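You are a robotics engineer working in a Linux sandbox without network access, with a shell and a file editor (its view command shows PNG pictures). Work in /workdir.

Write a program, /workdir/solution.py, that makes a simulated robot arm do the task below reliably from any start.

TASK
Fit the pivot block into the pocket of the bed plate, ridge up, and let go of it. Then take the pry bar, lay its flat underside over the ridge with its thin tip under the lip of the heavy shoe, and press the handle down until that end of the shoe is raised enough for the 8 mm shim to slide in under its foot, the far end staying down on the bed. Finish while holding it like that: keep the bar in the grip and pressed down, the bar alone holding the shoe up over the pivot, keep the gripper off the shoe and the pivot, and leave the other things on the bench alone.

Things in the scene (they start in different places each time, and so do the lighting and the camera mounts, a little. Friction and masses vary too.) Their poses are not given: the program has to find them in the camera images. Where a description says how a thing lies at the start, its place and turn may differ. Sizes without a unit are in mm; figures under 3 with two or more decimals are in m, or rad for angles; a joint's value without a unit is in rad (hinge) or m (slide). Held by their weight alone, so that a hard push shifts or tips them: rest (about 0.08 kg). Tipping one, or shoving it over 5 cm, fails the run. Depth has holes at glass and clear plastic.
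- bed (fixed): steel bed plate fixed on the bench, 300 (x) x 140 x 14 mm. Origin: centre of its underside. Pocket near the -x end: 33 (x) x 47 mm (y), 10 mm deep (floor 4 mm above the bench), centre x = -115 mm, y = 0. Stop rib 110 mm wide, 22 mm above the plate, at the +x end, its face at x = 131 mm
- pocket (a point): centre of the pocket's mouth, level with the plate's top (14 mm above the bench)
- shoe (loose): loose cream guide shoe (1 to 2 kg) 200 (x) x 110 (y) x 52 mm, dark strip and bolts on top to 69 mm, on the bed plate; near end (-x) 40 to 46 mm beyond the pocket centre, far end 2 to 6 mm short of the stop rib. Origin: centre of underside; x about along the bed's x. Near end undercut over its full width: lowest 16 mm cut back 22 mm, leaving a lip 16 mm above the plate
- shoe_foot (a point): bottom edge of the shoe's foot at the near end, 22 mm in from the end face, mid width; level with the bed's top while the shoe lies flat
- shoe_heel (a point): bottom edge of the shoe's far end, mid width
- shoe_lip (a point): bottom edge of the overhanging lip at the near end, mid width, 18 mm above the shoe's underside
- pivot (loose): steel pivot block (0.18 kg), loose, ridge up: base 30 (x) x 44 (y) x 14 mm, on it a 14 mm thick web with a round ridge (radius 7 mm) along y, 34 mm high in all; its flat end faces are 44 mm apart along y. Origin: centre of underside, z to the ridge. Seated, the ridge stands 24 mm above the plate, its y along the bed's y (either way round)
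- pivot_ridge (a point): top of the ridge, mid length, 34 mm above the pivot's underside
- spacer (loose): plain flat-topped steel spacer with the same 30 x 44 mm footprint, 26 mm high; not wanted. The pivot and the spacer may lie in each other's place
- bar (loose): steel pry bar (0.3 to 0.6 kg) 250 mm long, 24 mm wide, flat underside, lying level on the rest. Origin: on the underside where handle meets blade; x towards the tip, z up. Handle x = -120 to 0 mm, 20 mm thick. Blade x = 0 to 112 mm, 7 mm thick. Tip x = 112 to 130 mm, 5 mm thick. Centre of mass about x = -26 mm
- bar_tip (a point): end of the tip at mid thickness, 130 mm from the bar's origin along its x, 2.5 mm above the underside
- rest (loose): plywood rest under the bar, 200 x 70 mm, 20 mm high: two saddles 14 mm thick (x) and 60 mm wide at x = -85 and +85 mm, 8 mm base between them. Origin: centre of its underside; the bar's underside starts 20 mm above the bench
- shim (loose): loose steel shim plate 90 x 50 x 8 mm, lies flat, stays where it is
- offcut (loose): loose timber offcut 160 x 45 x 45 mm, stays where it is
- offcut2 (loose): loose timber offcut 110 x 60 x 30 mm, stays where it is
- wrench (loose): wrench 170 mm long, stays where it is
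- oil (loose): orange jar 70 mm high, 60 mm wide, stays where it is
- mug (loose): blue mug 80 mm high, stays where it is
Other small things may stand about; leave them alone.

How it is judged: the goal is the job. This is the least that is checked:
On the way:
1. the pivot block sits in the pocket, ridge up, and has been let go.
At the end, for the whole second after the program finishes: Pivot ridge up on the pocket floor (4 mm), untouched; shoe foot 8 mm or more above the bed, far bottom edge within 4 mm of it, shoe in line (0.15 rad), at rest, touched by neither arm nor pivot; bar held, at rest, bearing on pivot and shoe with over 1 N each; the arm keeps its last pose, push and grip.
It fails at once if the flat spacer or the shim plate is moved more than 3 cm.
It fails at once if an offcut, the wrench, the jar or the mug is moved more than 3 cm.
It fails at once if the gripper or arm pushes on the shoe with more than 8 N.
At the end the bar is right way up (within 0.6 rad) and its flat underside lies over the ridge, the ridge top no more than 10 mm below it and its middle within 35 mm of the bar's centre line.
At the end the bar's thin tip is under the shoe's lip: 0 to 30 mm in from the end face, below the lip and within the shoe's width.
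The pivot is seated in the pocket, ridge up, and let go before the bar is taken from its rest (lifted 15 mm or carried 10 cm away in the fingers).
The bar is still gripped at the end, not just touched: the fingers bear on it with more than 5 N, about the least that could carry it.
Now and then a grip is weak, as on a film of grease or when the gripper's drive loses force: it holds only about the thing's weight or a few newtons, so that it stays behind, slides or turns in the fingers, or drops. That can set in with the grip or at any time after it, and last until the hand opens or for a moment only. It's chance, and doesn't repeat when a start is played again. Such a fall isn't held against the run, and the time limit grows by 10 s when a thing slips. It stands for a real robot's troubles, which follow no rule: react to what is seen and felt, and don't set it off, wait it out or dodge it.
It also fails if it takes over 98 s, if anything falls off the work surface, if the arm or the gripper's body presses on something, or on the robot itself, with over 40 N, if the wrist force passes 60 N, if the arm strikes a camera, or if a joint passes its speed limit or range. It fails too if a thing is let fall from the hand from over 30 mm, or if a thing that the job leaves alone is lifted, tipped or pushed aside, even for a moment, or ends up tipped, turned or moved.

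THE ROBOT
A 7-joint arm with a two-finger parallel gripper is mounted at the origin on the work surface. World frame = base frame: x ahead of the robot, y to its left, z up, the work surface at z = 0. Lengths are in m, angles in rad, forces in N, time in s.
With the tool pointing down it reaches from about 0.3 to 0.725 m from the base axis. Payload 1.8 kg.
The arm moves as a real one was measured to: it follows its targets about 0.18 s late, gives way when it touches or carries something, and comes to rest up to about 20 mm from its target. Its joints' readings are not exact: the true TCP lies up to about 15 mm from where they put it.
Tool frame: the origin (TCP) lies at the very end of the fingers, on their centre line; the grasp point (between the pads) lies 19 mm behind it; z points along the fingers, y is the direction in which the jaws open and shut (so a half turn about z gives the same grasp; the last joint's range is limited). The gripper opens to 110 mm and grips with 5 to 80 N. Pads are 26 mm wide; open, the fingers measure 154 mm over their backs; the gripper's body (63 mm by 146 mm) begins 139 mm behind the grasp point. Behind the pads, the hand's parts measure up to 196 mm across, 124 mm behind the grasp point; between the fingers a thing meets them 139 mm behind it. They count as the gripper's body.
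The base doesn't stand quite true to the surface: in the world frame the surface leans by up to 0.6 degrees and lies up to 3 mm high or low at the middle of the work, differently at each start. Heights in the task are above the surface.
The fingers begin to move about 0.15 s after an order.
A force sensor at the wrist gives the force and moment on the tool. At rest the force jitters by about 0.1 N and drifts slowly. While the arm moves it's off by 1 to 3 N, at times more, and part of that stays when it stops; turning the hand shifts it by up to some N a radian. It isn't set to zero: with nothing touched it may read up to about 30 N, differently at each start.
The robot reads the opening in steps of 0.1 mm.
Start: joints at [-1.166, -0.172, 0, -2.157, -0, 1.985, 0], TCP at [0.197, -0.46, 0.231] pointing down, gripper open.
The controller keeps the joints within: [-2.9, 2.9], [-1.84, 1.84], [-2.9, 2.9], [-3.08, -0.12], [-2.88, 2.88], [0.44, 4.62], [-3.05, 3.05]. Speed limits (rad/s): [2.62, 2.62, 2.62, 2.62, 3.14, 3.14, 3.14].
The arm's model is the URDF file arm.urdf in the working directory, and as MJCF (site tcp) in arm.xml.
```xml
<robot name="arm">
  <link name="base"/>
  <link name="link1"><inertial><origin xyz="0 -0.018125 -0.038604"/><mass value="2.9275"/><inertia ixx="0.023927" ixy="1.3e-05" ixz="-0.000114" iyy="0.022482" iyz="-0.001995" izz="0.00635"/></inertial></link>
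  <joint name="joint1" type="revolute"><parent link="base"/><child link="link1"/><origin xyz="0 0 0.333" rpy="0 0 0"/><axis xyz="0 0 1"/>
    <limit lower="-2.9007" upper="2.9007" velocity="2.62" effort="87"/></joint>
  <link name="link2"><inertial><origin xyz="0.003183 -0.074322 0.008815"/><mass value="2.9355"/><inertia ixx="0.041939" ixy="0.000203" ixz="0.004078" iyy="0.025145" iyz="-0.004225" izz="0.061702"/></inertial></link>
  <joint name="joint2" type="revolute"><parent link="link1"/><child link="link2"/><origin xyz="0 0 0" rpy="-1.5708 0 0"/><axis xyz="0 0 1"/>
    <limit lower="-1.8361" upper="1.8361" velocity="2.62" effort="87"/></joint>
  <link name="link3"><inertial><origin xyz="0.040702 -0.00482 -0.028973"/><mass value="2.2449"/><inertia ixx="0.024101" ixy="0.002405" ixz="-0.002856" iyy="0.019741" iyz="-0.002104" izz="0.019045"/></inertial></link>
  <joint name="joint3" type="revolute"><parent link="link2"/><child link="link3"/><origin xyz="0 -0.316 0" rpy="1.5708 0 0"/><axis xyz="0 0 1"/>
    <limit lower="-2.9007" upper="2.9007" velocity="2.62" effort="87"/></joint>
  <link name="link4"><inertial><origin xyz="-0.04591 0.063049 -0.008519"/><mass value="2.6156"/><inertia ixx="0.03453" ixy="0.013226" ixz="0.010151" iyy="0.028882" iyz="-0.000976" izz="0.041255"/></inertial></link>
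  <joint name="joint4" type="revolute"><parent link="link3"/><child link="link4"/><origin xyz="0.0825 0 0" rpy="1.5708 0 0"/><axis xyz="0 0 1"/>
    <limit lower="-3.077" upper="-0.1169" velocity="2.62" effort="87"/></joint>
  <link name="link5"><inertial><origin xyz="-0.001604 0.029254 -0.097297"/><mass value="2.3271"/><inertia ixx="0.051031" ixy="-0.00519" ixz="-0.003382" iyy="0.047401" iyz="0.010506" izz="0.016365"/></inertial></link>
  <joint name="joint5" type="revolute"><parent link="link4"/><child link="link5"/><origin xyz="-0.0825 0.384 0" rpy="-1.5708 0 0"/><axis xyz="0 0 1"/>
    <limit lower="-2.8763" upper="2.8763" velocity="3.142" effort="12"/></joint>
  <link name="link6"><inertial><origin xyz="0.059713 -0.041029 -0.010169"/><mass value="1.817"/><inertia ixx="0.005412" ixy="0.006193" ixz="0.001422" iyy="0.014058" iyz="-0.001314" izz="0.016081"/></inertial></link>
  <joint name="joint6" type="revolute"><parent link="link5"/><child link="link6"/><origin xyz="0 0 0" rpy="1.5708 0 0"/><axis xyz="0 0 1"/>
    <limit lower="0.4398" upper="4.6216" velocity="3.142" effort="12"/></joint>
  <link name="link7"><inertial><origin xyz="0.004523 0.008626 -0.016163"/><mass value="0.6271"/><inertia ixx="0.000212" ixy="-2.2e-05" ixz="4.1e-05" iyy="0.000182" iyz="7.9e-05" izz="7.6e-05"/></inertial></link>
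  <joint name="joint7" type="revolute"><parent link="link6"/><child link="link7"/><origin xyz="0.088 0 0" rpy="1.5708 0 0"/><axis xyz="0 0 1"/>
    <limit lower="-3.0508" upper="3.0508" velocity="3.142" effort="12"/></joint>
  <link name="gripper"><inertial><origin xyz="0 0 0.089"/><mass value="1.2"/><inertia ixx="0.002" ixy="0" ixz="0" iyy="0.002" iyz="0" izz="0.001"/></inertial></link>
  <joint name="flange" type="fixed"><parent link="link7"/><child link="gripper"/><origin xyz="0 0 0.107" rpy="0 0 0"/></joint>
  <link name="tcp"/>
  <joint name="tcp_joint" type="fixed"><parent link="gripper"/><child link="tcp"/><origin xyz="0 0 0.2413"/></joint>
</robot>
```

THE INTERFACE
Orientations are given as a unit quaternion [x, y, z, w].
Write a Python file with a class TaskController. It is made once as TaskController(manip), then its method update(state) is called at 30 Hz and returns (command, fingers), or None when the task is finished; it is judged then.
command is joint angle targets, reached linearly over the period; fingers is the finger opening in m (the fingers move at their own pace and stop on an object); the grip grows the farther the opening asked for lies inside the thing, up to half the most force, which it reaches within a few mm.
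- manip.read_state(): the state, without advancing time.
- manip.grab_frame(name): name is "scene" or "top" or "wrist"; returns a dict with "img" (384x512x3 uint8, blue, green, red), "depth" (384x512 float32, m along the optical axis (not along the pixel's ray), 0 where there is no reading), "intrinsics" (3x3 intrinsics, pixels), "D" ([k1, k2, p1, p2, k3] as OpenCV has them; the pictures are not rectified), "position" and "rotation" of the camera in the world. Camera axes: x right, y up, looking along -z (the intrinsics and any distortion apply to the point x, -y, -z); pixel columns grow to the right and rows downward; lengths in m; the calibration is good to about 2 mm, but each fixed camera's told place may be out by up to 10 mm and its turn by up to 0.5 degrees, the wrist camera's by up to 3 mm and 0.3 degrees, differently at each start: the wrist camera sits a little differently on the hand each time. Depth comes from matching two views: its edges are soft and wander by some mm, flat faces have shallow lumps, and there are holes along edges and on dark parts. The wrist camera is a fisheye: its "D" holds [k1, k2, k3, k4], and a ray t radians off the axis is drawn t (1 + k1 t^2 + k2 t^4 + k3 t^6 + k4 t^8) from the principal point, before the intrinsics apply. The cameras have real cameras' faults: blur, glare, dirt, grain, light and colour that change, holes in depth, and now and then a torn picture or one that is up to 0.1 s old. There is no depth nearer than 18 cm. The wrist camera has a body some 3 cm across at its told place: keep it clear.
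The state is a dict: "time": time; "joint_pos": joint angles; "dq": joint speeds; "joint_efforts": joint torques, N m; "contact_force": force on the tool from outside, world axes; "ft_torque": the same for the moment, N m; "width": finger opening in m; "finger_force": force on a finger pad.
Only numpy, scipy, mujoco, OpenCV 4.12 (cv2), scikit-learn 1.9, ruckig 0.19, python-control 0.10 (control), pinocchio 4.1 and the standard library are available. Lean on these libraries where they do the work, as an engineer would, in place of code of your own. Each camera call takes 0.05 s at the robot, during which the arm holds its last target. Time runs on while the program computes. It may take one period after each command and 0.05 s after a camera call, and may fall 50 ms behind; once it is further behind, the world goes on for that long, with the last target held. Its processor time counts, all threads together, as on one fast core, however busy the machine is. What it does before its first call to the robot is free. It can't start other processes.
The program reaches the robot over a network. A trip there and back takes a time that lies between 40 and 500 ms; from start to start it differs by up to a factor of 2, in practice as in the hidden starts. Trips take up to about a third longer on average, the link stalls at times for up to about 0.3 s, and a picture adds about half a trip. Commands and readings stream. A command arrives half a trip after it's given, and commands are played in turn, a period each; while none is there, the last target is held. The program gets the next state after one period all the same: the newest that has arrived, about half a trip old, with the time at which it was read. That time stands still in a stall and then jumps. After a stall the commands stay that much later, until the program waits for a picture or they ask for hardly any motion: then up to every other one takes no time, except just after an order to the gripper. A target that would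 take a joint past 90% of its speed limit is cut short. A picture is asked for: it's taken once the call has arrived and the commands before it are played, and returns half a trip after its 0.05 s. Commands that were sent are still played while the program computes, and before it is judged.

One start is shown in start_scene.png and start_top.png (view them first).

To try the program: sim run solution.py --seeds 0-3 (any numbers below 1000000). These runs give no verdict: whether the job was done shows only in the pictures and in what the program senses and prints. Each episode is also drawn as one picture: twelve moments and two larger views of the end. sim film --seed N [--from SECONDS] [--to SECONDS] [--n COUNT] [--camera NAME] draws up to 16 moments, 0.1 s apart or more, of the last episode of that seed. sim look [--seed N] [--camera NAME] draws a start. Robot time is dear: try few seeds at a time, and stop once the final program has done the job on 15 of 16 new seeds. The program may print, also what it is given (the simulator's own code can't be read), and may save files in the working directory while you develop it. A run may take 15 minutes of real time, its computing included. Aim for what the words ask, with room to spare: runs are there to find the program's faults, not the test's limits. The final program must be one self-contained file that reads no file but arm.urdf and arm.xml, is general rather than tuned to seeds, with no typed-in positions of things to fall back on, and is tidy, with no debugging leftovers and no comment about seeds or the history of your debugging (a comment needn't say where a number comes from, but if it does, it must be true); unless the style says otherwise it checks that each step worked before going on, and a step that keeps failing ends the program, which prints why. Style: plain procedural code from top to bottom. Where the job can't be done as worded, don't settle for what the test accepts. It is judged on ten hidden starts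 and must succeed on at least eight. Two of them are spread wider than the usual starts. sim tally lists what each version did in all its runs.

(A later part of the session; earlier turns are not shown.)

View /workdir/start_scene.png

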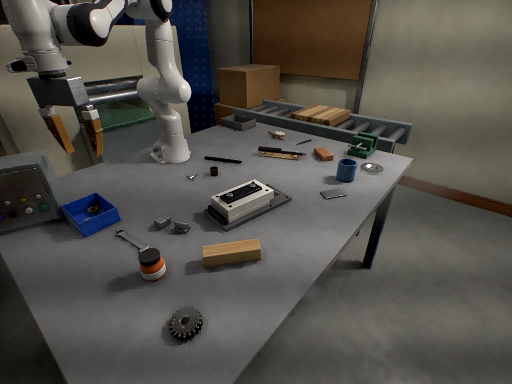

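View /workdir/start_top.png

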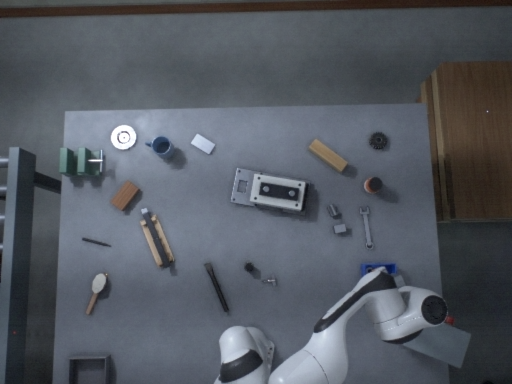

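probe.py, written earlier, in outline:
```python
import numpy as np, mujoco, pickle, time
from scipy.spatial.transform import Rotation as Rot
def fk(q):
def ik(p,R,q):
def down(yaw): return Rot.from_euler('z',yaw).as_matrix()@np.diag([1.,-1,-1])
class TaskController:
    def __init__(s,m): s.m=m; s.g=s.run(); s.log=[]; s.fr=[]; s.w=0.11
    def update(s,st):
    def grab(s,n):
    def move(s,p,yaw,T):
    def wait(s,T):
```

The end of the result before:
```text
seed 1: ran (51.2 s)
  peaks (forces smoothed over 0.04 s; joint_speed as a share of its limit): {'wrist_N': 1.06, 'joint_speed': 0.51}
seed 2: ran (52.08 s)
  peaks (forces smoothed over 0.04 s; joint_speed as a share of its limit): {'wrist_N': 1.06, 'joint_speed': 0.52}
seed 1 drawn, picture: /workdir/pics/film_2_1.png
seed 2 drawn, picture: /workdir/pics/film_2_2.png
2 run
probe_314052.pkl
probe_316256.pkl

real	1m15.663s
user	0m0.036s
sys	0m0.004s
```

```bash
cd /workdir; cat > a1.py <<'E'
import pickle,glob,numpy as np,cv2
from probe import *
np.set_printoptions(precision=4,suppress=True,linewidth=200)
for fn in sorted(glob.glob('data/probe*')):
    log,fr=pickle.load(open(fn,'rb'))
    print(fn)
    for f in fr[2:5]: print(f['name'],f['intrinsics'],f['D'],f['position'],f['rotation'],sep='\n')
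    for f in fr:
        if f['name']=='wrist':
            p,R=fk(f['st']['joint_pos']); print(round(f['st0']['time'],2),round(f['st']['time'],2),p,R.T@(f['position']-p),Rot.from_matrix(R.T@f['rotation']).as_rotvec(),f['st']['contact_force'],f['st']['ft_torque'],f['st']['width'])
    for i in range(0,len(log),12):
        st,q,w=log[i]; p,R=fk(q); p2,R2=fk(st['joint_pos'])
        if fn==sorted(glob.glob('data/probe*'))[0]: print(round(st['time'],2),p,(p2-p)*1000,(st['joint_pos']-q)*1000,st['finger_force'])
    W=[f for f in fr if f['name']=='wrist'][1:15:2]+[f for f in fr if f['name']=='wrist'][-2:]
    cv2.imwrite(fn[5:-4]+'.png',np.vstack([np.hstack([f['img'] for f in W[i:i+3]]) for i in (0,3,6)]))
    cv2.imwrite(fn[5:-4]+'d.png',np.vstack([np.hstack([cv2.applyColorMap(np.clip((f['depth']-.1)*600,0,255).astype('u1'),cv2.COLORMAP_TURBO) for f in W[i:i+3]]) for i in (0,3,6)]))
E
python a1.py
```

View /workdir/probe_314052.png

View /workdir/probe_314052d.png

View /workdir/pics/film_2_1.png

```text
data/probe_314052.pkl
top
[[431.68   0.   255.5 ]
 [  0.   431.68 191.5 ]
 [  0.     0.     1.  ]]
[0. 0. 0. 0. 0.]
[ 0.3141 -0.0301  1.7129]
[ 0.0583 -0.0658 -0.6991  0.7096]
scene
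[[265.7067   0.     255.5   ]
 [  0.     265.7067 191.5   ]
 [  0.       0.       1.    ]]
[0.0016 0.     0.     0.     0.    ]
[ 1.1371 -0.7021  0.5688]
[0.4565 0.1672 0.2873 0.8253]
wrist
[[335.44   0.   255.5 ]
 [  0.   335.2  191.5 ]
 [  0.     0.     1.  ]]
[-0.012  0.     0.     0.   ]
[ 0.2122 -0.5267  0.4492]
[ 0.022  -0.1033  0.974  -0.2003]
Traceback (most recent call last):
  File "/workdir/a1.py", line 10, in <module>
    p,R=fk(f['st']['joint_pos']); print(round(f['st0']['time'],2),round(f['st']['time'],2),p,R.T@(f['position']-p),Rot.from_matrix(R.T@f['rotation']).as_rotvec(),f['st']['contact_force'],f['st']['ft_torque'],f['st']['width'])
                                                                                                                                   ~~~^~~~~~~~~~~~~~
ValueError: matmul: Input operand 1 has a mismatch in its core dimension 0, with gufunc signature (n?,k),(k,m?)->(n?,m?) (size 4 is different from 3)
```

```text
The path /workdir/probe_314052.png does not exist. Please provide a valid path.
```

```text
The path /workdir/probe_314052d.png does not exist. Please provide a valid path.
```

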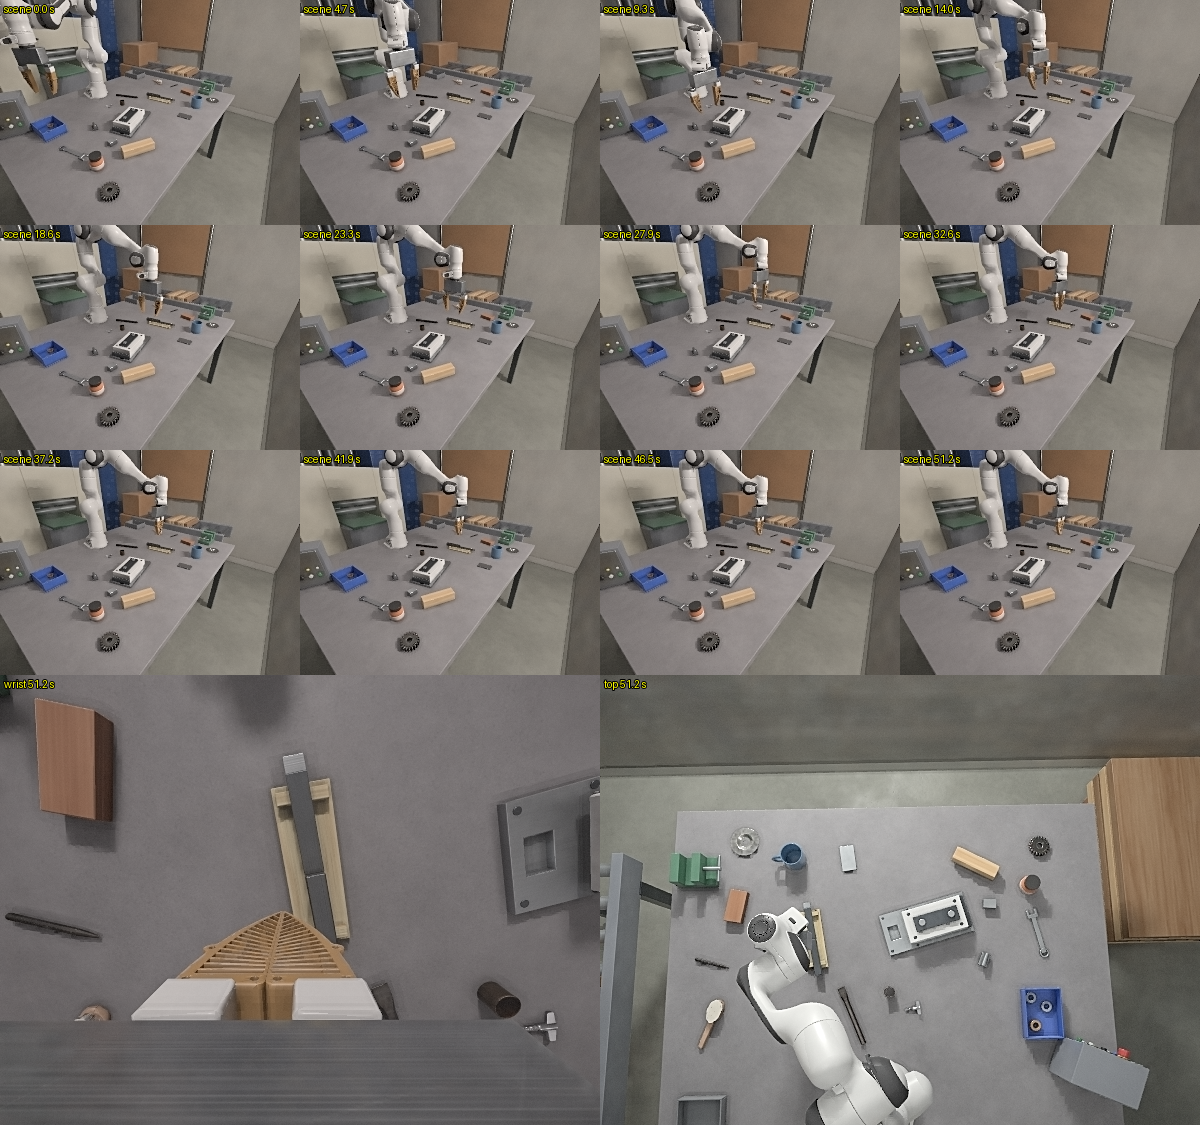

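```bash
cd /workdir; sed -i "s/R.T@f\['rotation'\]/R.T@Rot.from_quat(f['rotation']).as_matrix()/" a1.py; python a1.py
```

View /workdir/probe_314052.png

View /workdir/probe_314052d.png

```text
data/probe_314052.pkl
top
[[431.68   0.   255.5 ]
 [  0.   431.68 191.5 ]
 [  0.     0.     1.  ]]
[0. 0. 0. 0. 0.]
[ 0.3141 -0.0301  1.7129]
[ 0.0583 -0.0658 -0.6991  0.7096]
scene
[[265.7067   0.     255.5   ]
 [  0.     265.7067 191.5   ]
 [  0.       0.       1.    ]]
[0.0016 0.     0.     0.     0.    ]
[ 1.1371 -0.7021  0.5688]
[0.4565 0.1672 0.2873 0.8253]
wrist
[[335.44   0.   255.5 ]
 [  0.   335.2  191.5 ]
 [  0.     0.     1.  ]]
[-0.012  0.     0.     0.   ]
[ 0.2122 -0.5267  0.4492]
[ 0.022  -0.1033  0.974  -0.2003]
0.0 1.18 [ 0.1967 -0.459   0.2288] [ 0.0673  0.0124 -0.2207] [2.1126 2.1108 0.2176] [ -0.2255  -2.812  -10.695 ] [ 0.0805 -0.149   0.0419] 0.110484
4.68 5.09 [ 0.4443 -0.2459  0.2153] [ 0.0673  0.0124 -0.2207] [2.1126 2.1108 0.2176] [ -0.2355  -2.7502 -10.3555] [ 0.1867 -0.018   0.0119] 0.109988
4.68 5.28 [ 0.4443 -0.2459  0.2153] [ 0.0673  0.0124 -0.2207] [2.1126 2.1108 0.2176] [ -0.2802  -2.8687 -10.3273] [ 0.1725 -0.0178 -0.0027] 0.109988
9.24 9.48 [ 0.4474 -0.2474  0.1184] [ 0.0673  0.0124 -0.2207] [2.1126 2.1108 0.2176] [ -0.3686  -2.648  -10.445 ] [ 0.1804 -0.0303  0.0004] 0.109988
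9.24 9.78 [ 0.4474 -0.2474  0.1184] [ 0.0673  0.0124 -0.2207] [2.1126 2.1108 0.2176] [ -0.2685  -2.7078 -10.4665] [ 0.1881 -0.0331  0.0002] 0.109988
13.78 14.03 [ 0.4841 -0.0013  0.1908] [ 0.0673  0.0124 -0.2207] [2.1126 2.1108 0.2176] [ -0.322   -2.8507 -10.6741] [ 0.2266 -0.0022 -0.0125] 0.109988
13.78 14.27 [ 0.4841 -0.0013  0.1908] [ 0.0673  0.0124 -0.2207] [2.1126 2.1108 0.2176] [ -0.3676  -2.8255 -10.6034] [ 0.2392 -0.0029 -0.0044] 0.109988
18.23 18.48 [0.4916 0.0963 0.1457] [ 0.0673  0.0124 -0.2207] [2.1126 2.1108 0.2177] [ -0.4162  -2.871  -10.8017] [ 0.0382 -0.2928  0.044 ] 0.109988
18.23 18.69 [0.4916 0.0963 0.1458] [ 0.0673  0.0124 -0.2207] [2.1126 2.1108 0.2176] [ -0.4064  -2.979  -10.6479] [ 0.0508 -0.2737  0.0295] 0.109988
22.78 23.02 [0.4931 0.1454 0.1456] [ 0.0673  0.0124 -0.2207] [2.1126 2.1108 0.2176] [ -0.2997  -2.9541 -10.5223] [ 0.0368 -0.2822  0.0353] 0.109988
22.78 23.26 [0.4931 0.1454 0.1456] [ 0.0673  0.0124 -0.2207] [2.1126 2.1108 0.2176] [ -0.3711  -3.0239 -10.5443] [ 0.0634 -0.2639  0.0423] 0.109988
27.21 27.44 [0.4533 0.2811 0.1911] [ 0.0673  0.0124 -0.2207] [2.1126 2.1108 0.2176] [ -0.3878  -3.0602 -10.7086] [ 0.248  -0.013  -0.0165] 0.109988
27.21 27.64 [0.4533 0.2811 0.1911] [ 0.0673  0.0124 -0.2207] [2.1126 2.1108 0.2176] [ -0.2835  -3.0021 -10.5859] [ 0.2465 -0.0233 -0.0045] 0.109988
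31.56 31.82 [0.4472 0.2775 0.1182] [ 0.0673  0.0124 -0.2207] [2.1126 2.1108 0.2176] [ -0.3965  -2.6505 -10.4491] [ 0.2727 -0.0867 -0.001 ] 0.109988
31.56 32.06 [0.4472 0.2775 0.1182] [ 0.0673  0.0124 -0.2207] [2.1126 2.1108 0.2176] [ -0.4252  -2.5183 -10.4063] [ 0.2698 -0.0609  0.0018] 0.109988
34.01 34.27 [0.4472 0.2775 0.1182] [ 0.0673  0.0124 -0.2207] [2.1126 2.1108 0.2176] [ -0.3865  -2.5974 -10.4452] [ 0.2763 -0.0688  0.0058] 0.044020000000000004
35.76 36.02 [0.4472 0.2775 0.1182] [ 0.0673  0.0124 -0.2207] [2.1126 2.1108 0.2176] [ -0.2599  -2.5608 -10.3585] [ 0.2638 -0.0648  0.0076] 0.024056
37.52 37.85 [0.4472 0.2775 0.1182] [ 0.0673  0.0124 -0.2207] [2.1126 2.1108 0.2176] [ -0.3425  -2.6358 -10.4448] [ 0.2586 -0.072   0.017 ] 0.000496
0.0 [ 0.1967 -0.459   0.2288] [-0.0114 -0.0094  0.0004] [-0.0349  4.7235  0.0044  6.1404  0.004  -6.1449  0.0204] 0.0
1.59 [ 0.2148 -0.4441  0.2281] [-18.4949 -13.9961  -0.4943] [-45.6634  22.7241   0.0094  24.5242   0.0044  -8.9195  37.6835] 0.0
1.98 [ 0.2845 -0.3866  0.2257] [-65.5758 -56.4609  -2.3557] [-176.0377   60.8814    0.5659   61.3026    0.0103  -16.7171  135.5899] 0.0
2.39 [ 0.3768 -0.3104  0.2225] [-78.4846 -68.2851  -2.1004] [-220.0963    6.9813    5.9884    7.0982    0.009   -24.1436  178.9779] 0.0
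2.79 [ 0.4384 -0.2596  0.2204] [-54.227  -36.6269  -0.6725] [-130.4728  -57.8037    8.799   -60.5941    0.003   -12.4795  140.9448] 0.0
3.18 [ 0.45 -0.25  0.22] [-15.7948  -0.2243  -3.7713] [-24.2009 -24.5101   8.8885 -33.826    0.0089  -4.5924  48.1857] 0.0
3.59 [ 0.45 -0.25  0.22] [-5.8445  4.198  -4.8393] [ -6.9309  -3.7714   8.8886 -13.6252   0.0047  -4.5823  16.4596] 0.0
3.99 [ 0.45 -0.25  0.22] [-5.6991  4.1168 -4.6616] [ -6.9286  -3.7713   8.8849 -13.2414   0.0043  -4.5905  15.0175] 0.0
4.38 [ 0.45 -0.25  0.22] [-5.6944  4.1167 -4.6594] [ -6.9272  -3.7684   8.8853 -13.234    0.0087  -4.5869  14.9757] 0.0
5.81 [ 0.45   -0.25    0.2197] [-5.6946  4.1219 -4.3901] [ -6.9209  -3.9588   8.8898 -12.7419   0.0051  -5.2735  14.9593] 0.0
6.23 [ 0.45   -0.25    0.2078] [-5.7247  4.1358  7.4022] [ -6.9221 -12.5305   8.8844   8.6461   0.0077 -35.4844  14.9663] 0.0
6.64 [ 0.45   -0.25    0.1762] [-2.6482  2.456  28.1066] [ -6.9261 -21.925    8.8861  53.3087   0.0097 -90.0691  14.9676] 0.0
7.04 [ 0.45  -0.25   0.141] [-2.1676  2.2247 29.4189] [ -6.9265 -28.187    8.8823  51.6013   0.0099 -96.3919  14.9732] 0.0
7.42 [ 0.45   -0.25    0.1219] [-2.6092  2.5342 15.0977] [ -6.9275 -15.311    8.8864  28.4703   0.0088 -61.5088  14.9607] 0.0
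7.84 [ 0.45 -0.25  0.12] [-2.8113  2.6972 -0.8258] [ -6.9282   7.0066   8.8894  10.8929   0.0031 -23.0459  14.9614] 0.0
8.22 [ 0.45 -0.25  0.12] [-2.6012  2.5834 -1.6123] [ -6.9281   8.2978   8.8838  10.0891   0.0142 -20.3535  14.9605] 0.0
8.63 [ 0.45 -0.25  0.12] [-2.5887  2.5793 -1.6068] [ -6.9249   8.2946   8.8866  10.0926   0.0114 -20.3239  14.9616] 0.0
9.03 [ 0.45 -0.25  0.12] [-2.5903  2.5801 -1.6082] [ -6.928    8.2943   8.8904  10.0887   0.0095 -20.3232  14.9664] 0.0
10.48 [ 0.4504 -0.2467  0.1211] [-2.9856 -0.7285 -2.6661] [-12.9291  13.3313   8.8829  13.2131   0.016  -18.4075   8.9593] 0.0
10.87 [ 0.4556 -0.2035  0.1349] [ -6.9678 -41.6997 -16.4746] [-88.9913  74.1427   8.8933  46.3431   0.0043   9.27   -71.953 ] 0.0
11.28 [ 0.4659 -0.1172  0.1625] [ -0.8576 -84.6418 -35.1225] [-171.7749  127.8945    8.8836   48.6228    0.0053   73.824  -173.3868] 0.0
11.68 [ 0.4757 -0.0354  0.1887] [  1.5755 -76.2065 -31.1187] [-163.8069   73.9551    8.8886   -4.9034    0.0075   78.4892 -168.2   ] 0.0
12.07 [ 0.4798 -0.0013  0.1996] [  1.3513 -30.1119 -18.9352] [-70.6881  21.629    8.8839 -28.9255   0.0081  54.6585 -76.1697] 0.0
12.48 [0.48 0.   0.2 ] [ 4.1678 -1.5905 -9.4141] [-11.5153  15.8264   8.8941  -9.8479   0.005   31.3701 -15.3172] 0.0
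12.88 [0.48 0.   0.2 ] [ 4.0907 -1.3275 -9.2079] [-10.9701  15.8247   8.8879  -9.1896   0.0098  30.2594 -13.9407] 0.0
13.28 [0.48 0.   0.2 ] [ 4.09   -1.33   -9.2086] [-10.9751  15.8268   8.8905  -9.1885   0.005   30.2567 -13.9277] 0.0
13.68 [0.48 0.   0.2 ] [ 4.0899 -1.3278 -9.2061] [-10.9748  15.8242   8.8945  -9.1844   0.0061  30.2497 -13.9155] 0.0
15.03 [0.4807 0.0035 0.1982] [ 3.3768 -4.8777 -7.4356] [-18.3578  12.0505   8.8901  -8.4126   0.0107  25.6949 -76.926 ] 0.0
15.43 [0.4852 0.0262 0.1869] [ -1.1456 -24.6416   3.8704] [ -58.948   -14.3494    8.8869   -6.0943    0.0052   -3.0201 -393.0211] 0.0
15.82 [0.4925 0.0624 0.1688] [-11.2065 -36.002   14.7279] [ -79.5116  -49.5237    8.8884  -11.9015    0.0141  -47.1668 -612.3439] 0.0
16.23 [0.4983 0.0913 0.1543] [-13.6465 -28.5037   9.4372] [ -60.7834  -48.2428    8.8923  -24.8873    0.0057  -39.8729 -491.5294] 0.0
16.61 [0.5  0.1  0.15] [-11.0352 -10.7864  -0.4295] [ -25.4972  -19.3862    8.88    -19.2171    0.0074  -19.2455 -173.4665] 0.0
17.02 [0.5  0.1  0.15] [-8.771  -3.7637 -4.5203] [-12.5712  -2.5445   8.8851 -10.6639   0.003  -12.6245 -21.2717] 0.0
17.43 [0.5  0.1  0.15] [-8.4425 -3.6973 -4.2476] [-12.5733  -2.4948   8.8902  -9.9891   0.0039 -12.6203 -14.5349] 0.0
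17.81 [0.5  0.1  0.15] [-8.447  -3.6991 -4.2518] [-12.5794  -2.4905   8.8908  -9.9926   0.0119 -12.6267 -14.3752] 0.0
18.23 [0.5  0.1  0.15] [-8.4433 -3.6978 -4.2491] [-12.5768  -2.4918   8.8883  -9.9888   0.0139 -12.6219 -14.3725] 0.0
19.72 [0.5    0.1036 0.15  ] [-8.4431 -7.2708 -4.2477] [-19.4402  -4.5492   8.8925 -12.3943   0.0089 -12.2695 -21.1362] 0.0
20.11 [0.5    0.1173 0.15  ] [ -8.4551 -17.3778  -3.9482] [-38.5302 -12.1731   8.8894 -20.7103   0.0123 -10.7695 -39.5057] 0.0
20.49 [0.5    0.1355 0.15  ] [ -8.4225 -21.536   -3.9343] [-45.5075 -17.3233   8.8876 -27.1178   0.0087  -8.4102 -47.0058] 0.0
20.91 [0.5    0.1477 0.15  ] [ -7.9316 -15.2837  -4.0699] [-33.0896 -13.8973   8.892  -23.9374   0.0138  -6.5582 -34.8105] 0.0
21.32 [0.5  0.15 0.15] [-7.2741 -6.1343 -4.3083] [-16.1358  -5.7321   8.8838 -15.1211   0.0124  -6.1852 -17.8741] 0.0
21.72 [0.5  0.15 0.15] [-6.8961 -4.6434 -4.378 ] [-13.5711  -3.574    8.8907 -12.7745   0.0088  -6.1882 -15.0009] 0.0
22.11 [0.5  0.15 0.15] [-6.8908 -4.6436 -4.3766] [-13.5721  -3.5641   8.89   -12.7595   0.0057  -6.1903 -14.9915] 0.0
22.51 [0.5  0.15 0.15] [-6.8886 -4.6414 -4.3765] [-13.5663  -3.5628   8.887  -12.7591   0.0056  -6.1823 -14.9844] 0.0
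23.79 [0.4999 0.1503 0.1501] [-6.7534 -4.9928 -4.508 ] [-14.2809  -3.3226   8.8841 -12.8347   0.0018  -5.8658 -11.4925] 0.0
24.2 [0.4939 0.1658 0.1561] [ -0.9143 -19.3384 -10.2844] [-43.8661   6.597    8.8962 -16.9948   0.0078   8.6269 143.514 ] 0.0
24.59 [0.4781 0.2069 0.1719] [ 12.9846 -41.7032 -22.6868] [-92.6982  24.2487   8.893  -31.5957   0.0111  48.4967 406.8937] 0.0
24.99 [0.4605 0.2527 0.1895] [ 20.4371 -43.1872 -28.4259] [-99.8188  26.0308   8.8913 -46.211    0.0115  73.1814 465.4979] 0.0
25.39 [0.451  0.2775 0.199 ] [ 13.2062 -23.3827 -19.5956] [-59.4938  12.5811   8.8907 -38.4961   0.0046  55.5472 298.4064] 0.0
25.8 [0.45 0.28 0.2 ] [  4.7587  -2.4946 -10.652 ] [-17.4605  11.8109   8.8844 -15.7526   0.0114  33.3176  64.5013] 0.0
26.18 [0.45 0.28 0.2 ] [ 3.3316  1.0969 -8.8833] [-10.3239  11.8171   8.8874 -11.1307   0.0115  29.0914  15.0667] 0.0
26.6 [0.45 0.28 0.2 ] [ 3.3145  1.0855 -8.8897] [-10.3211  11.8215   8.8872 -11.1276   0.0036  29.03    12.9881] 0.0
26.99 [0.45 0.28 0.2 ] [ 3.3109  1.0838 -8.8932] [-10.3264  11.8212   8.888  -11.1349   0.0147  29.0283  12.9412] 0.0
28.27 [0.45   0.28   0.1989] [ 3.3154  1.0818 -7.8305] [-10.3256  10.9404   8.8857  -9.358    0.0022  26.3827  12.9387] 0.0
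28.68 [0.45   0.28   0.1851] [3.3119 1.084  5.974 ] [-10.321   -1.2185   8.8868  13.0479   0.005   -8.1906  12.9313] 0.0
29.09 [0.45   0.28   0.1575] [-0.5032 -1.2788 26.425 ] [-10.3349 -22.8665   8.8887  46.011    0.0117 -77.2283  12.9304] 0.0
29.48 [0.45   0.28   0.1313] [-2.5128 -2.4695 24.966 ] [-10.3258 -24.6789   8.8888  43.0994   0.0165 -85.5855  12.9298] 0.0
29.88 [0.45   0.28   0.1204] [-2.8028 -2.5853  9.013 ] [-10.3286  -6.2032   8.8901  22.3794   0.009  -47.875   12.9387] 0.0
30.28 [0.45 0.28 0.12] [-2.9205 -2.6182 -1.5459] [-10.3164   8.5043   8.8863  11.1903   0.0112 -22.7388  12.942 ] 0.0
30.63 [0.45 0.28 0.12] [-2.7705 -2.5309 -1.7618] [-10.3296   8.874    8.8903  10.9318   0.008  -21.627   12.9257] 0.0
31.07 [0.45 0.28 0.12] [-2.7678 -2.5261 -1.7635] [-10.325    8.8745   8.8894  10.9236   0.0114 -21.6005  12.9351] 0.0
31.49 [0.45 0.28 0.12] [-2.767  -2.5322 -1.7647] [-10.3275   8.8768   8.8824  10.9253   0.0087 -21.6088  12.9356] 0.0
32.83 [0.45 0.28 0.12] [-2.7676 -2.5267 -1.7604] [-10.3292   8.869    8.893   10.9254   0.0094 -21.6069  12.9342] 0.0
33.23 [0.45 0.28 0.12] [-2.7685 -2.5196 -1.7571] [-10.3218   8.8656   8.8941  10.9285   0.0188 -21.6053  12.9334] 0.0
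33.62 [0.45 0.28 0.12] [-2.7653 -2.5261 -1.7608] [-10.3286   8.8736   8.8886  10.9295   0.0158 -21.6037  12.9317] 0.0
34.01 [0.45 0.28 0.12] [-2.7632 -2.5255 -1.7621] [-10.3251   8.8777   8.8857  10.9299   0.0115 -21.596   12.9301] 0.0
34.67 [0.45 0.28 0.12] [-2.7681 -2.5256 -1.7647] [-10.3272   8.8762   8.8918  10.9225   0.0134 -21.5977  12.9347] 0.0
35.07 [0.45 0.28 0.12] [-2.7674 -2.5233 -1.7609] [-10.322    8.8724   8.8902  10.9275   0.0118 -21.6025  12.9297] 0.0
35.47 [0.45 0.28 0.12] [-2.7666 -2.5245 -1.7604] [-10.3206   8.8677   8.8868  10.9218   0.0105 -21.5966  12.9302] 0.0
36.12 [0.45 0.28 0.12] [-2.7657 -2.5313 -1.7657] [-10.3319   8.876    8.8863  10.9196   0.01   -21.5963  12.9342] 0.0
36.51 [0.45 0.28 0.12] [-2.7656 -2.5249 -1.7622] [-10.3282   8.8749   8.8924  10.9266   0.0109 -21.5975  12.9316] 0.0
36.91 [0.45 0.28 0.12] [-2.7618 -2.5211 -1.7596] [-10.3189   8.8745   8.8866  10.9303   0.008  -21.5883  12.9326] 0.0
37.3 [0.45 0.28 0.12] [-2.7608 -2.5251 -1.7568] [-10.3279   8.8682   8.8866  10.9308   0.012  -21.5969  12.9393] 0.0
38.05 [0.45  0.28  0.122] [-2.7666 -2.5205 -3.76  ] [-10.3179  11.6825   8.8899   8.7661   0.0118 -16.6247  12.9238] 0.0
38.44 [0.45  0.28  0.122] [-2.7643 -2.5286 -3.7621] [-10.3261  11.684    8.8877   8.7636  -0.0001 -16.6267  12.9322] 0.0
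38.86 [0.45  0.28  0.124] [-2.7643 -2.5229 -5.7611] [-10.3179  14.4636   8.8856   6.5683   0.0074 -11.6411  12.9343] 0.0
39.25 [0.45  0.28  0.124] [-2.7594 -2.5275 -5.759 ] [-10.3258  14.4649   8.8821   6.5759   0.0052 -11.6465  12.9344] 0.0
39.65 [0.45  0.28  0.126] [-2.7658 -2.524  -7.7627] [-10.3226  17.2202   8.891    4.3471   0.0048  -6.6711  12.9347] 0.0
40.02 [0.45  0.28  0.126] [-2.7653 -2.5229 -7.7609] [-10.3222  17.2192   8.8913   4.3504   0.0062  -6.6737  12.9343] 0.0
40.43 [0.45  0.28  0.128] [-2.7624 -2.5302 -9.7641] [-10.3287  19.9495   8.8849   2.0967   0.0021  -1.6962  12.9327] 0.0
40.85 [0.45  0.28  0.128] [-2.0892 -2.106  -9.1116] [-10.3234  19.9455   8.8887   3.601    0.0071  -1.6905  12.9353] 0.0
41.25 [0.45  0.28  0.126] [-1.9999 -2.0474 -7.0243] [-10.3251  17.2232   8.8945   6.0594   0.0095  -6.6695  12.9352] 0.0
41.65 [0.45  0.28  0.126] [-1.9956 -2.0485 -7.0203] [-10.3248  17.2193   8.8872   6.0641   0.012   -6.6704  12.9371] 0.0
42.06 [0.45  0.28  0.124] [-2.0003 -2.0472 -5.0232] [-10.3198  14.4694   8.8863   8.2851   0.0184 -11.6507  12.9367] 0.0
42.45 [0.45  0.28  0.124] [-1.9959 -2.0454 -5.0193] [-10.3265  14.4632   8.8919   8.2848   0.017  -11.6406  12.9352] 0.0
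42.85 [0.45  0.28  0.122] [-1.995  -2.0441 -3.0167] [-10.3231  11.6811   8.8932  10.4843   0.009  -16.6215  12.9338] 0.0
43.26 [0.45  0.28  0.122] [-1.9932 -2.049  -3.0182] [-10.3247  11.6826   8.8863  10.4824   0.0066 -16.6208  12.9301] 0.0
43.66 [0.45 0.28 0.12] [-1.9994 -2.0518 -1.0219] [-10.3288   8.8727   8.8911  12.6382   0.0083 -21.6031  12.9282] 0.0
44.06 [0.45 0.28 0.12] [-2.4477 -2.3342 -1.4606] [-10.3273   8.8739   8.8811  11.6218   0.0119 -21.5862  12.9267] 0.0
44.46 [0.452 0.28  0.12 ] [-4.5023 -2.3614 -1.5096] [ -8.3319   4.1544   8.8849   5.5396   0.0085 -20.3366  14.9225] 0.0
44.84 [0.452 0.28  0.12 ] [-4.3916 -2.2946 -1.5709] [ -8.342    4.3394   8.8915   5.5293   0.0078 -19.8384  14.5685] 0.0
45.25 [0.454 0.28  0.12 ] [-6.3881 -2.2873 -1.6185] [ -6.3587  -0.2792   8.8893  -0.4616   0.0113 -18.4849  16.4944] 0.0
45.65 [0.454 0.28  0.12 ] [-6.0872 -2.0968 -2.1623] [ -6.3564   1.0455   8.8883  -0.4459   0.0118 -16.6768  15.7362] 0.0
46.05 [0.456 0.28  0.12 ] [-8.0807 -2.1009 -2.2746] [ -4.4022  -3.4452   8.8821  -6.464    0.012  -15.2273  17.6336] 0.0
46.46 [0.456 0.28  0.12 ] [-7.7323 -2.0093 -2.7244] [ -4.403   -2.3305   8.6836  -6.4594   0.007  -13.5631  16.7549] 0.0
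46.84 [0.458 0.28  0.12 ] [-9.7214 -2.0179 -2.8306] [ -2.4456  -6.8348   8.6498 -12.4978   0.0094 -12.1005  18.6218] 0.0
47.25 [0.458 0.28  0.12 ] [-8.8238 -2.3574 -3.1088] [ -2.4516  -5.2378   7.2343 -11.3707   0.0051 -11.1448  17.0125] 0.0
47.66 [0.458 0.282 0.12 ] [-8.6555 -4.32   -3.205 ] [ -5.626   -7.4962   7.127  -14.5245   0.0097 -10.3129  13.7238] 0.0
48.03 [0.458 0.282 0.12 ] [-7.7666 -3.7693 -3.111 ] [ -5.6298  -5.3364   7.1283 -11.665    0.0084 -10.3061  13.7333] 0.0
48.44 [0.458 0.284 0.12 ] [-7.6341 -5.6816 -3.2442] [ -8.7849  -7.5036   7.1303 -14.7954   0.0089  -9.4826  10.5779] 0.0
48.84 [0.458 0.284 0.12 ] [-6.7381 -5.1211 -3.1527] [ -8.7804  -5.3057   7.1301 -11.8883   0.012   -9.4897  10.5706] 0.0
49.26 [0.458 0.286 0.12 ] [-6.615  -7.0481 -3.288 ] [-11.9319  -7.5166   7.1283 -15.0827   0.0089  -8.6596   7.4135] 0.0
49.66 [0.458 0.286 0.12 ] [-5.8845 -6.115  -3.2069] [-11.1652  -5.1696   7.1271 -12.0137   0.0076  -8.6584   7.4187] 0.0
50.06 [0.458 0.288 0.12 ] [-5.8241 -8.0052 -3.3247] [-14.1891  -7.53     7.1287 -15.3599   0.0099  -7.8073   4.2815] 0.0
50.45 [0.458 0.288 0.12 ] [-5.7286 -6.1042 -3.2374] [-11.2558  -5.2685   7.1318 -12.3777   0.0016  -7.8052   4.2874] 0.0
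data/probe_316256.pkl
top
[[431.68   0.   255.5 ]
 [  0.   431.68 191.5 ]
 [  0.     0.     1.  ]]
[0. 0. 0. 0. 0.]
[ 0.3163 -0.0324  1.7063]
[-0.0606  0.0565  0.7118 -0.6974]
scene
[[265.7067   0.     255.5   ]
 [  0.     265.7067 191.5   ]
 [  0.       0.       1.    ]]
[0.0016 0.     0.     0.     0.    ]
[ 1.1291 -0.7275  0.5449]
[0.476  0.1611 0.2797 0.8181]
wrist
[[335.44   0.   255.5 ]
 [  0.   335.2  191.5 ]
 [  0.     0.     1.  ]]
[-0.012  0.     0.     0.   ]
[ 0.2122 -0.5267  0.4492]
[ 0.022  -0.1033  0.974  -0.2003]
0.0 1.02 [ 0.1967 -0.459   0.2288] [ 0.0673  0.0124 -0.2207] [2.1126 2.1108 0.2176] [ 1.1244 -6.9292 -3.0695] [0.0225 0.0005 0.0011] 0.110484
4.52 4.73 [ 0.4443 -0.2459  0.2153] [ 0.0673  0.0124 -0.2207] [2.1126 2.1108 0.2176] [ 1.1458 -6.5028 -3.3014] [-0.001   0.0213 -0.0863] 0.109988
4.52 4.96 [ 0.4443 -0.2459  0.2153] [ 0.0673  0.0124 -0.2207] [2.1126 2.1108 0.2177] [ 1.0178 -6.4455 -3.2623] [-0.0271  0.0403 -0.0985] 0.109988
8.88 9.11 [ 0.4474 -0.2474  0.1184] [ 0.0673  0.0124 -0.2207] [2.1126 2.1108 0.2177] [ 1.293  -6.6429 -2.9327] [-0.0266  0.0437 -0.0934] 0.109988
8.88 9.28 [ 0.4474 -0.2474  0.1184] [ 0.0673  0.0124 -0.2207] [2.1126 2.1108 0.2176] [ 1.3047 -6.4993 -2.9307] [-0.0122  0.0263 -0.1157] 0.109988
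13.25 13.46 [ 0.4841 -0.0013  0.1908] [ 0.0673  0.0124 -0.2207] [2.1126 2.1108 0.2176] [ 1.4048 -6.7381 -3.0712] [ 0.0265  0.0506 -0.1083] 0.109988
13.25 13.69 [ 0.4841 -0.0013  0.1908] [ 0.0673  0.0124 -0.2207] [2.1126 2.1108 0.2176] [ 1.3204 -6.7582 -3.0421] [ 0.0439  0.0638 -0.0983] 0.109988
17.66 17.88 [0.4915 0.0964 0.1457] [ 0.0673  0.0124 -0.2207] [2.1126 2.1108 0.2176] [ 0.8956 -7.1689 -3.1057] [ 0.0405 -0.1587  0.0447] 0.109988
17.66 18.09 [0.4915 0.0964 0.1457] [ 0.0673  0.0124 -0.2207] [2.1126 2.1108 0.2177] [ 1.0212 -7.1833 -2.9621] [ 0.0434 -0.1358  0.0415] 0.109988
22.0 22.23 [0.4931 0.1454 0.1456] [ 0.0673  0.0124 -0.2207] [2.1126 2.1108 0.2176] [ 1.1584 -7.3606 -2.9887] [ 0.0407 -0.1428  0.0518] 0.109988
22.0 22.45 [0.4931 0.1454 0.1456] [ 0.0673  0.0124 -0.2207] [2.1126 2.1108 0.2176] [ 1.1136 -7.3554 -3.0678] [ 0.0456 -0.1283  0.0619] 0.109988
26.41 26.64 [0.4534 0.2809 0.191 ] [ 0.0673  0.0124 -0.2207] [2.1126 2.1108 0.2176] [ 1.434 -6.618 -3.066] [ 0.0521  0.0363 -0.0952] 0.109988
26.41 26.98 [0.4534 0.2809 0.191 ] [ 0.0673  0.0124 -0.2207] [2.1126 2.1108 0.2176] [ 1.4422 -6.609  -3.0516] [ 0.0337  0.0416 -0.0874] 0.109988
30.92 31.17 [0.4473 0.2773 0.1182] [ 0.0673  0.0124 -0.2207] [2.1126 2.1108 0.2176] [ 1.3612 -6.62   -2.8732] [ 0.0666 -0.007  -0.0909] 0.109988
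30.92 31.38 [0.4473 0.2773 0.1182] [ 0.0673  0.0124 -0.2207] [2.1126 2.1108 0.2176] [ 1.4221 -6.791  -2.8794] [ 0.0686 -0.0297 -0.1014] 0.109988
33.3 33.52 [0.4473 0.2773 0.1182] [ 0.0673  0.0124 -0.2207] [2.1126 2.1108 0.2176] [ 1.2805 -6.6568 -2.874 ] [ 0.0767 -0.0273 -0.1129] 0.044020000000000004
35.02 35.27 [0.4473 0.2773 0.1182] [ 0.0673  0.0124 -0.2207] [2.1126 2.1108 0.2176] [ 1.2075 -6.7146 -2.8097] [ 0.0737 -0.0138 -0.1012] 0.024056
36.77 36.98 [0.4473 0.2773 0.1182] [ 0.0673  0.0124 -0.2207] [2.1126 2.1108 0.2176] [ 1.2397 -6.7402 -2.7606] [ 0.0689 -0.0309 -0.1064] 0.000496
```

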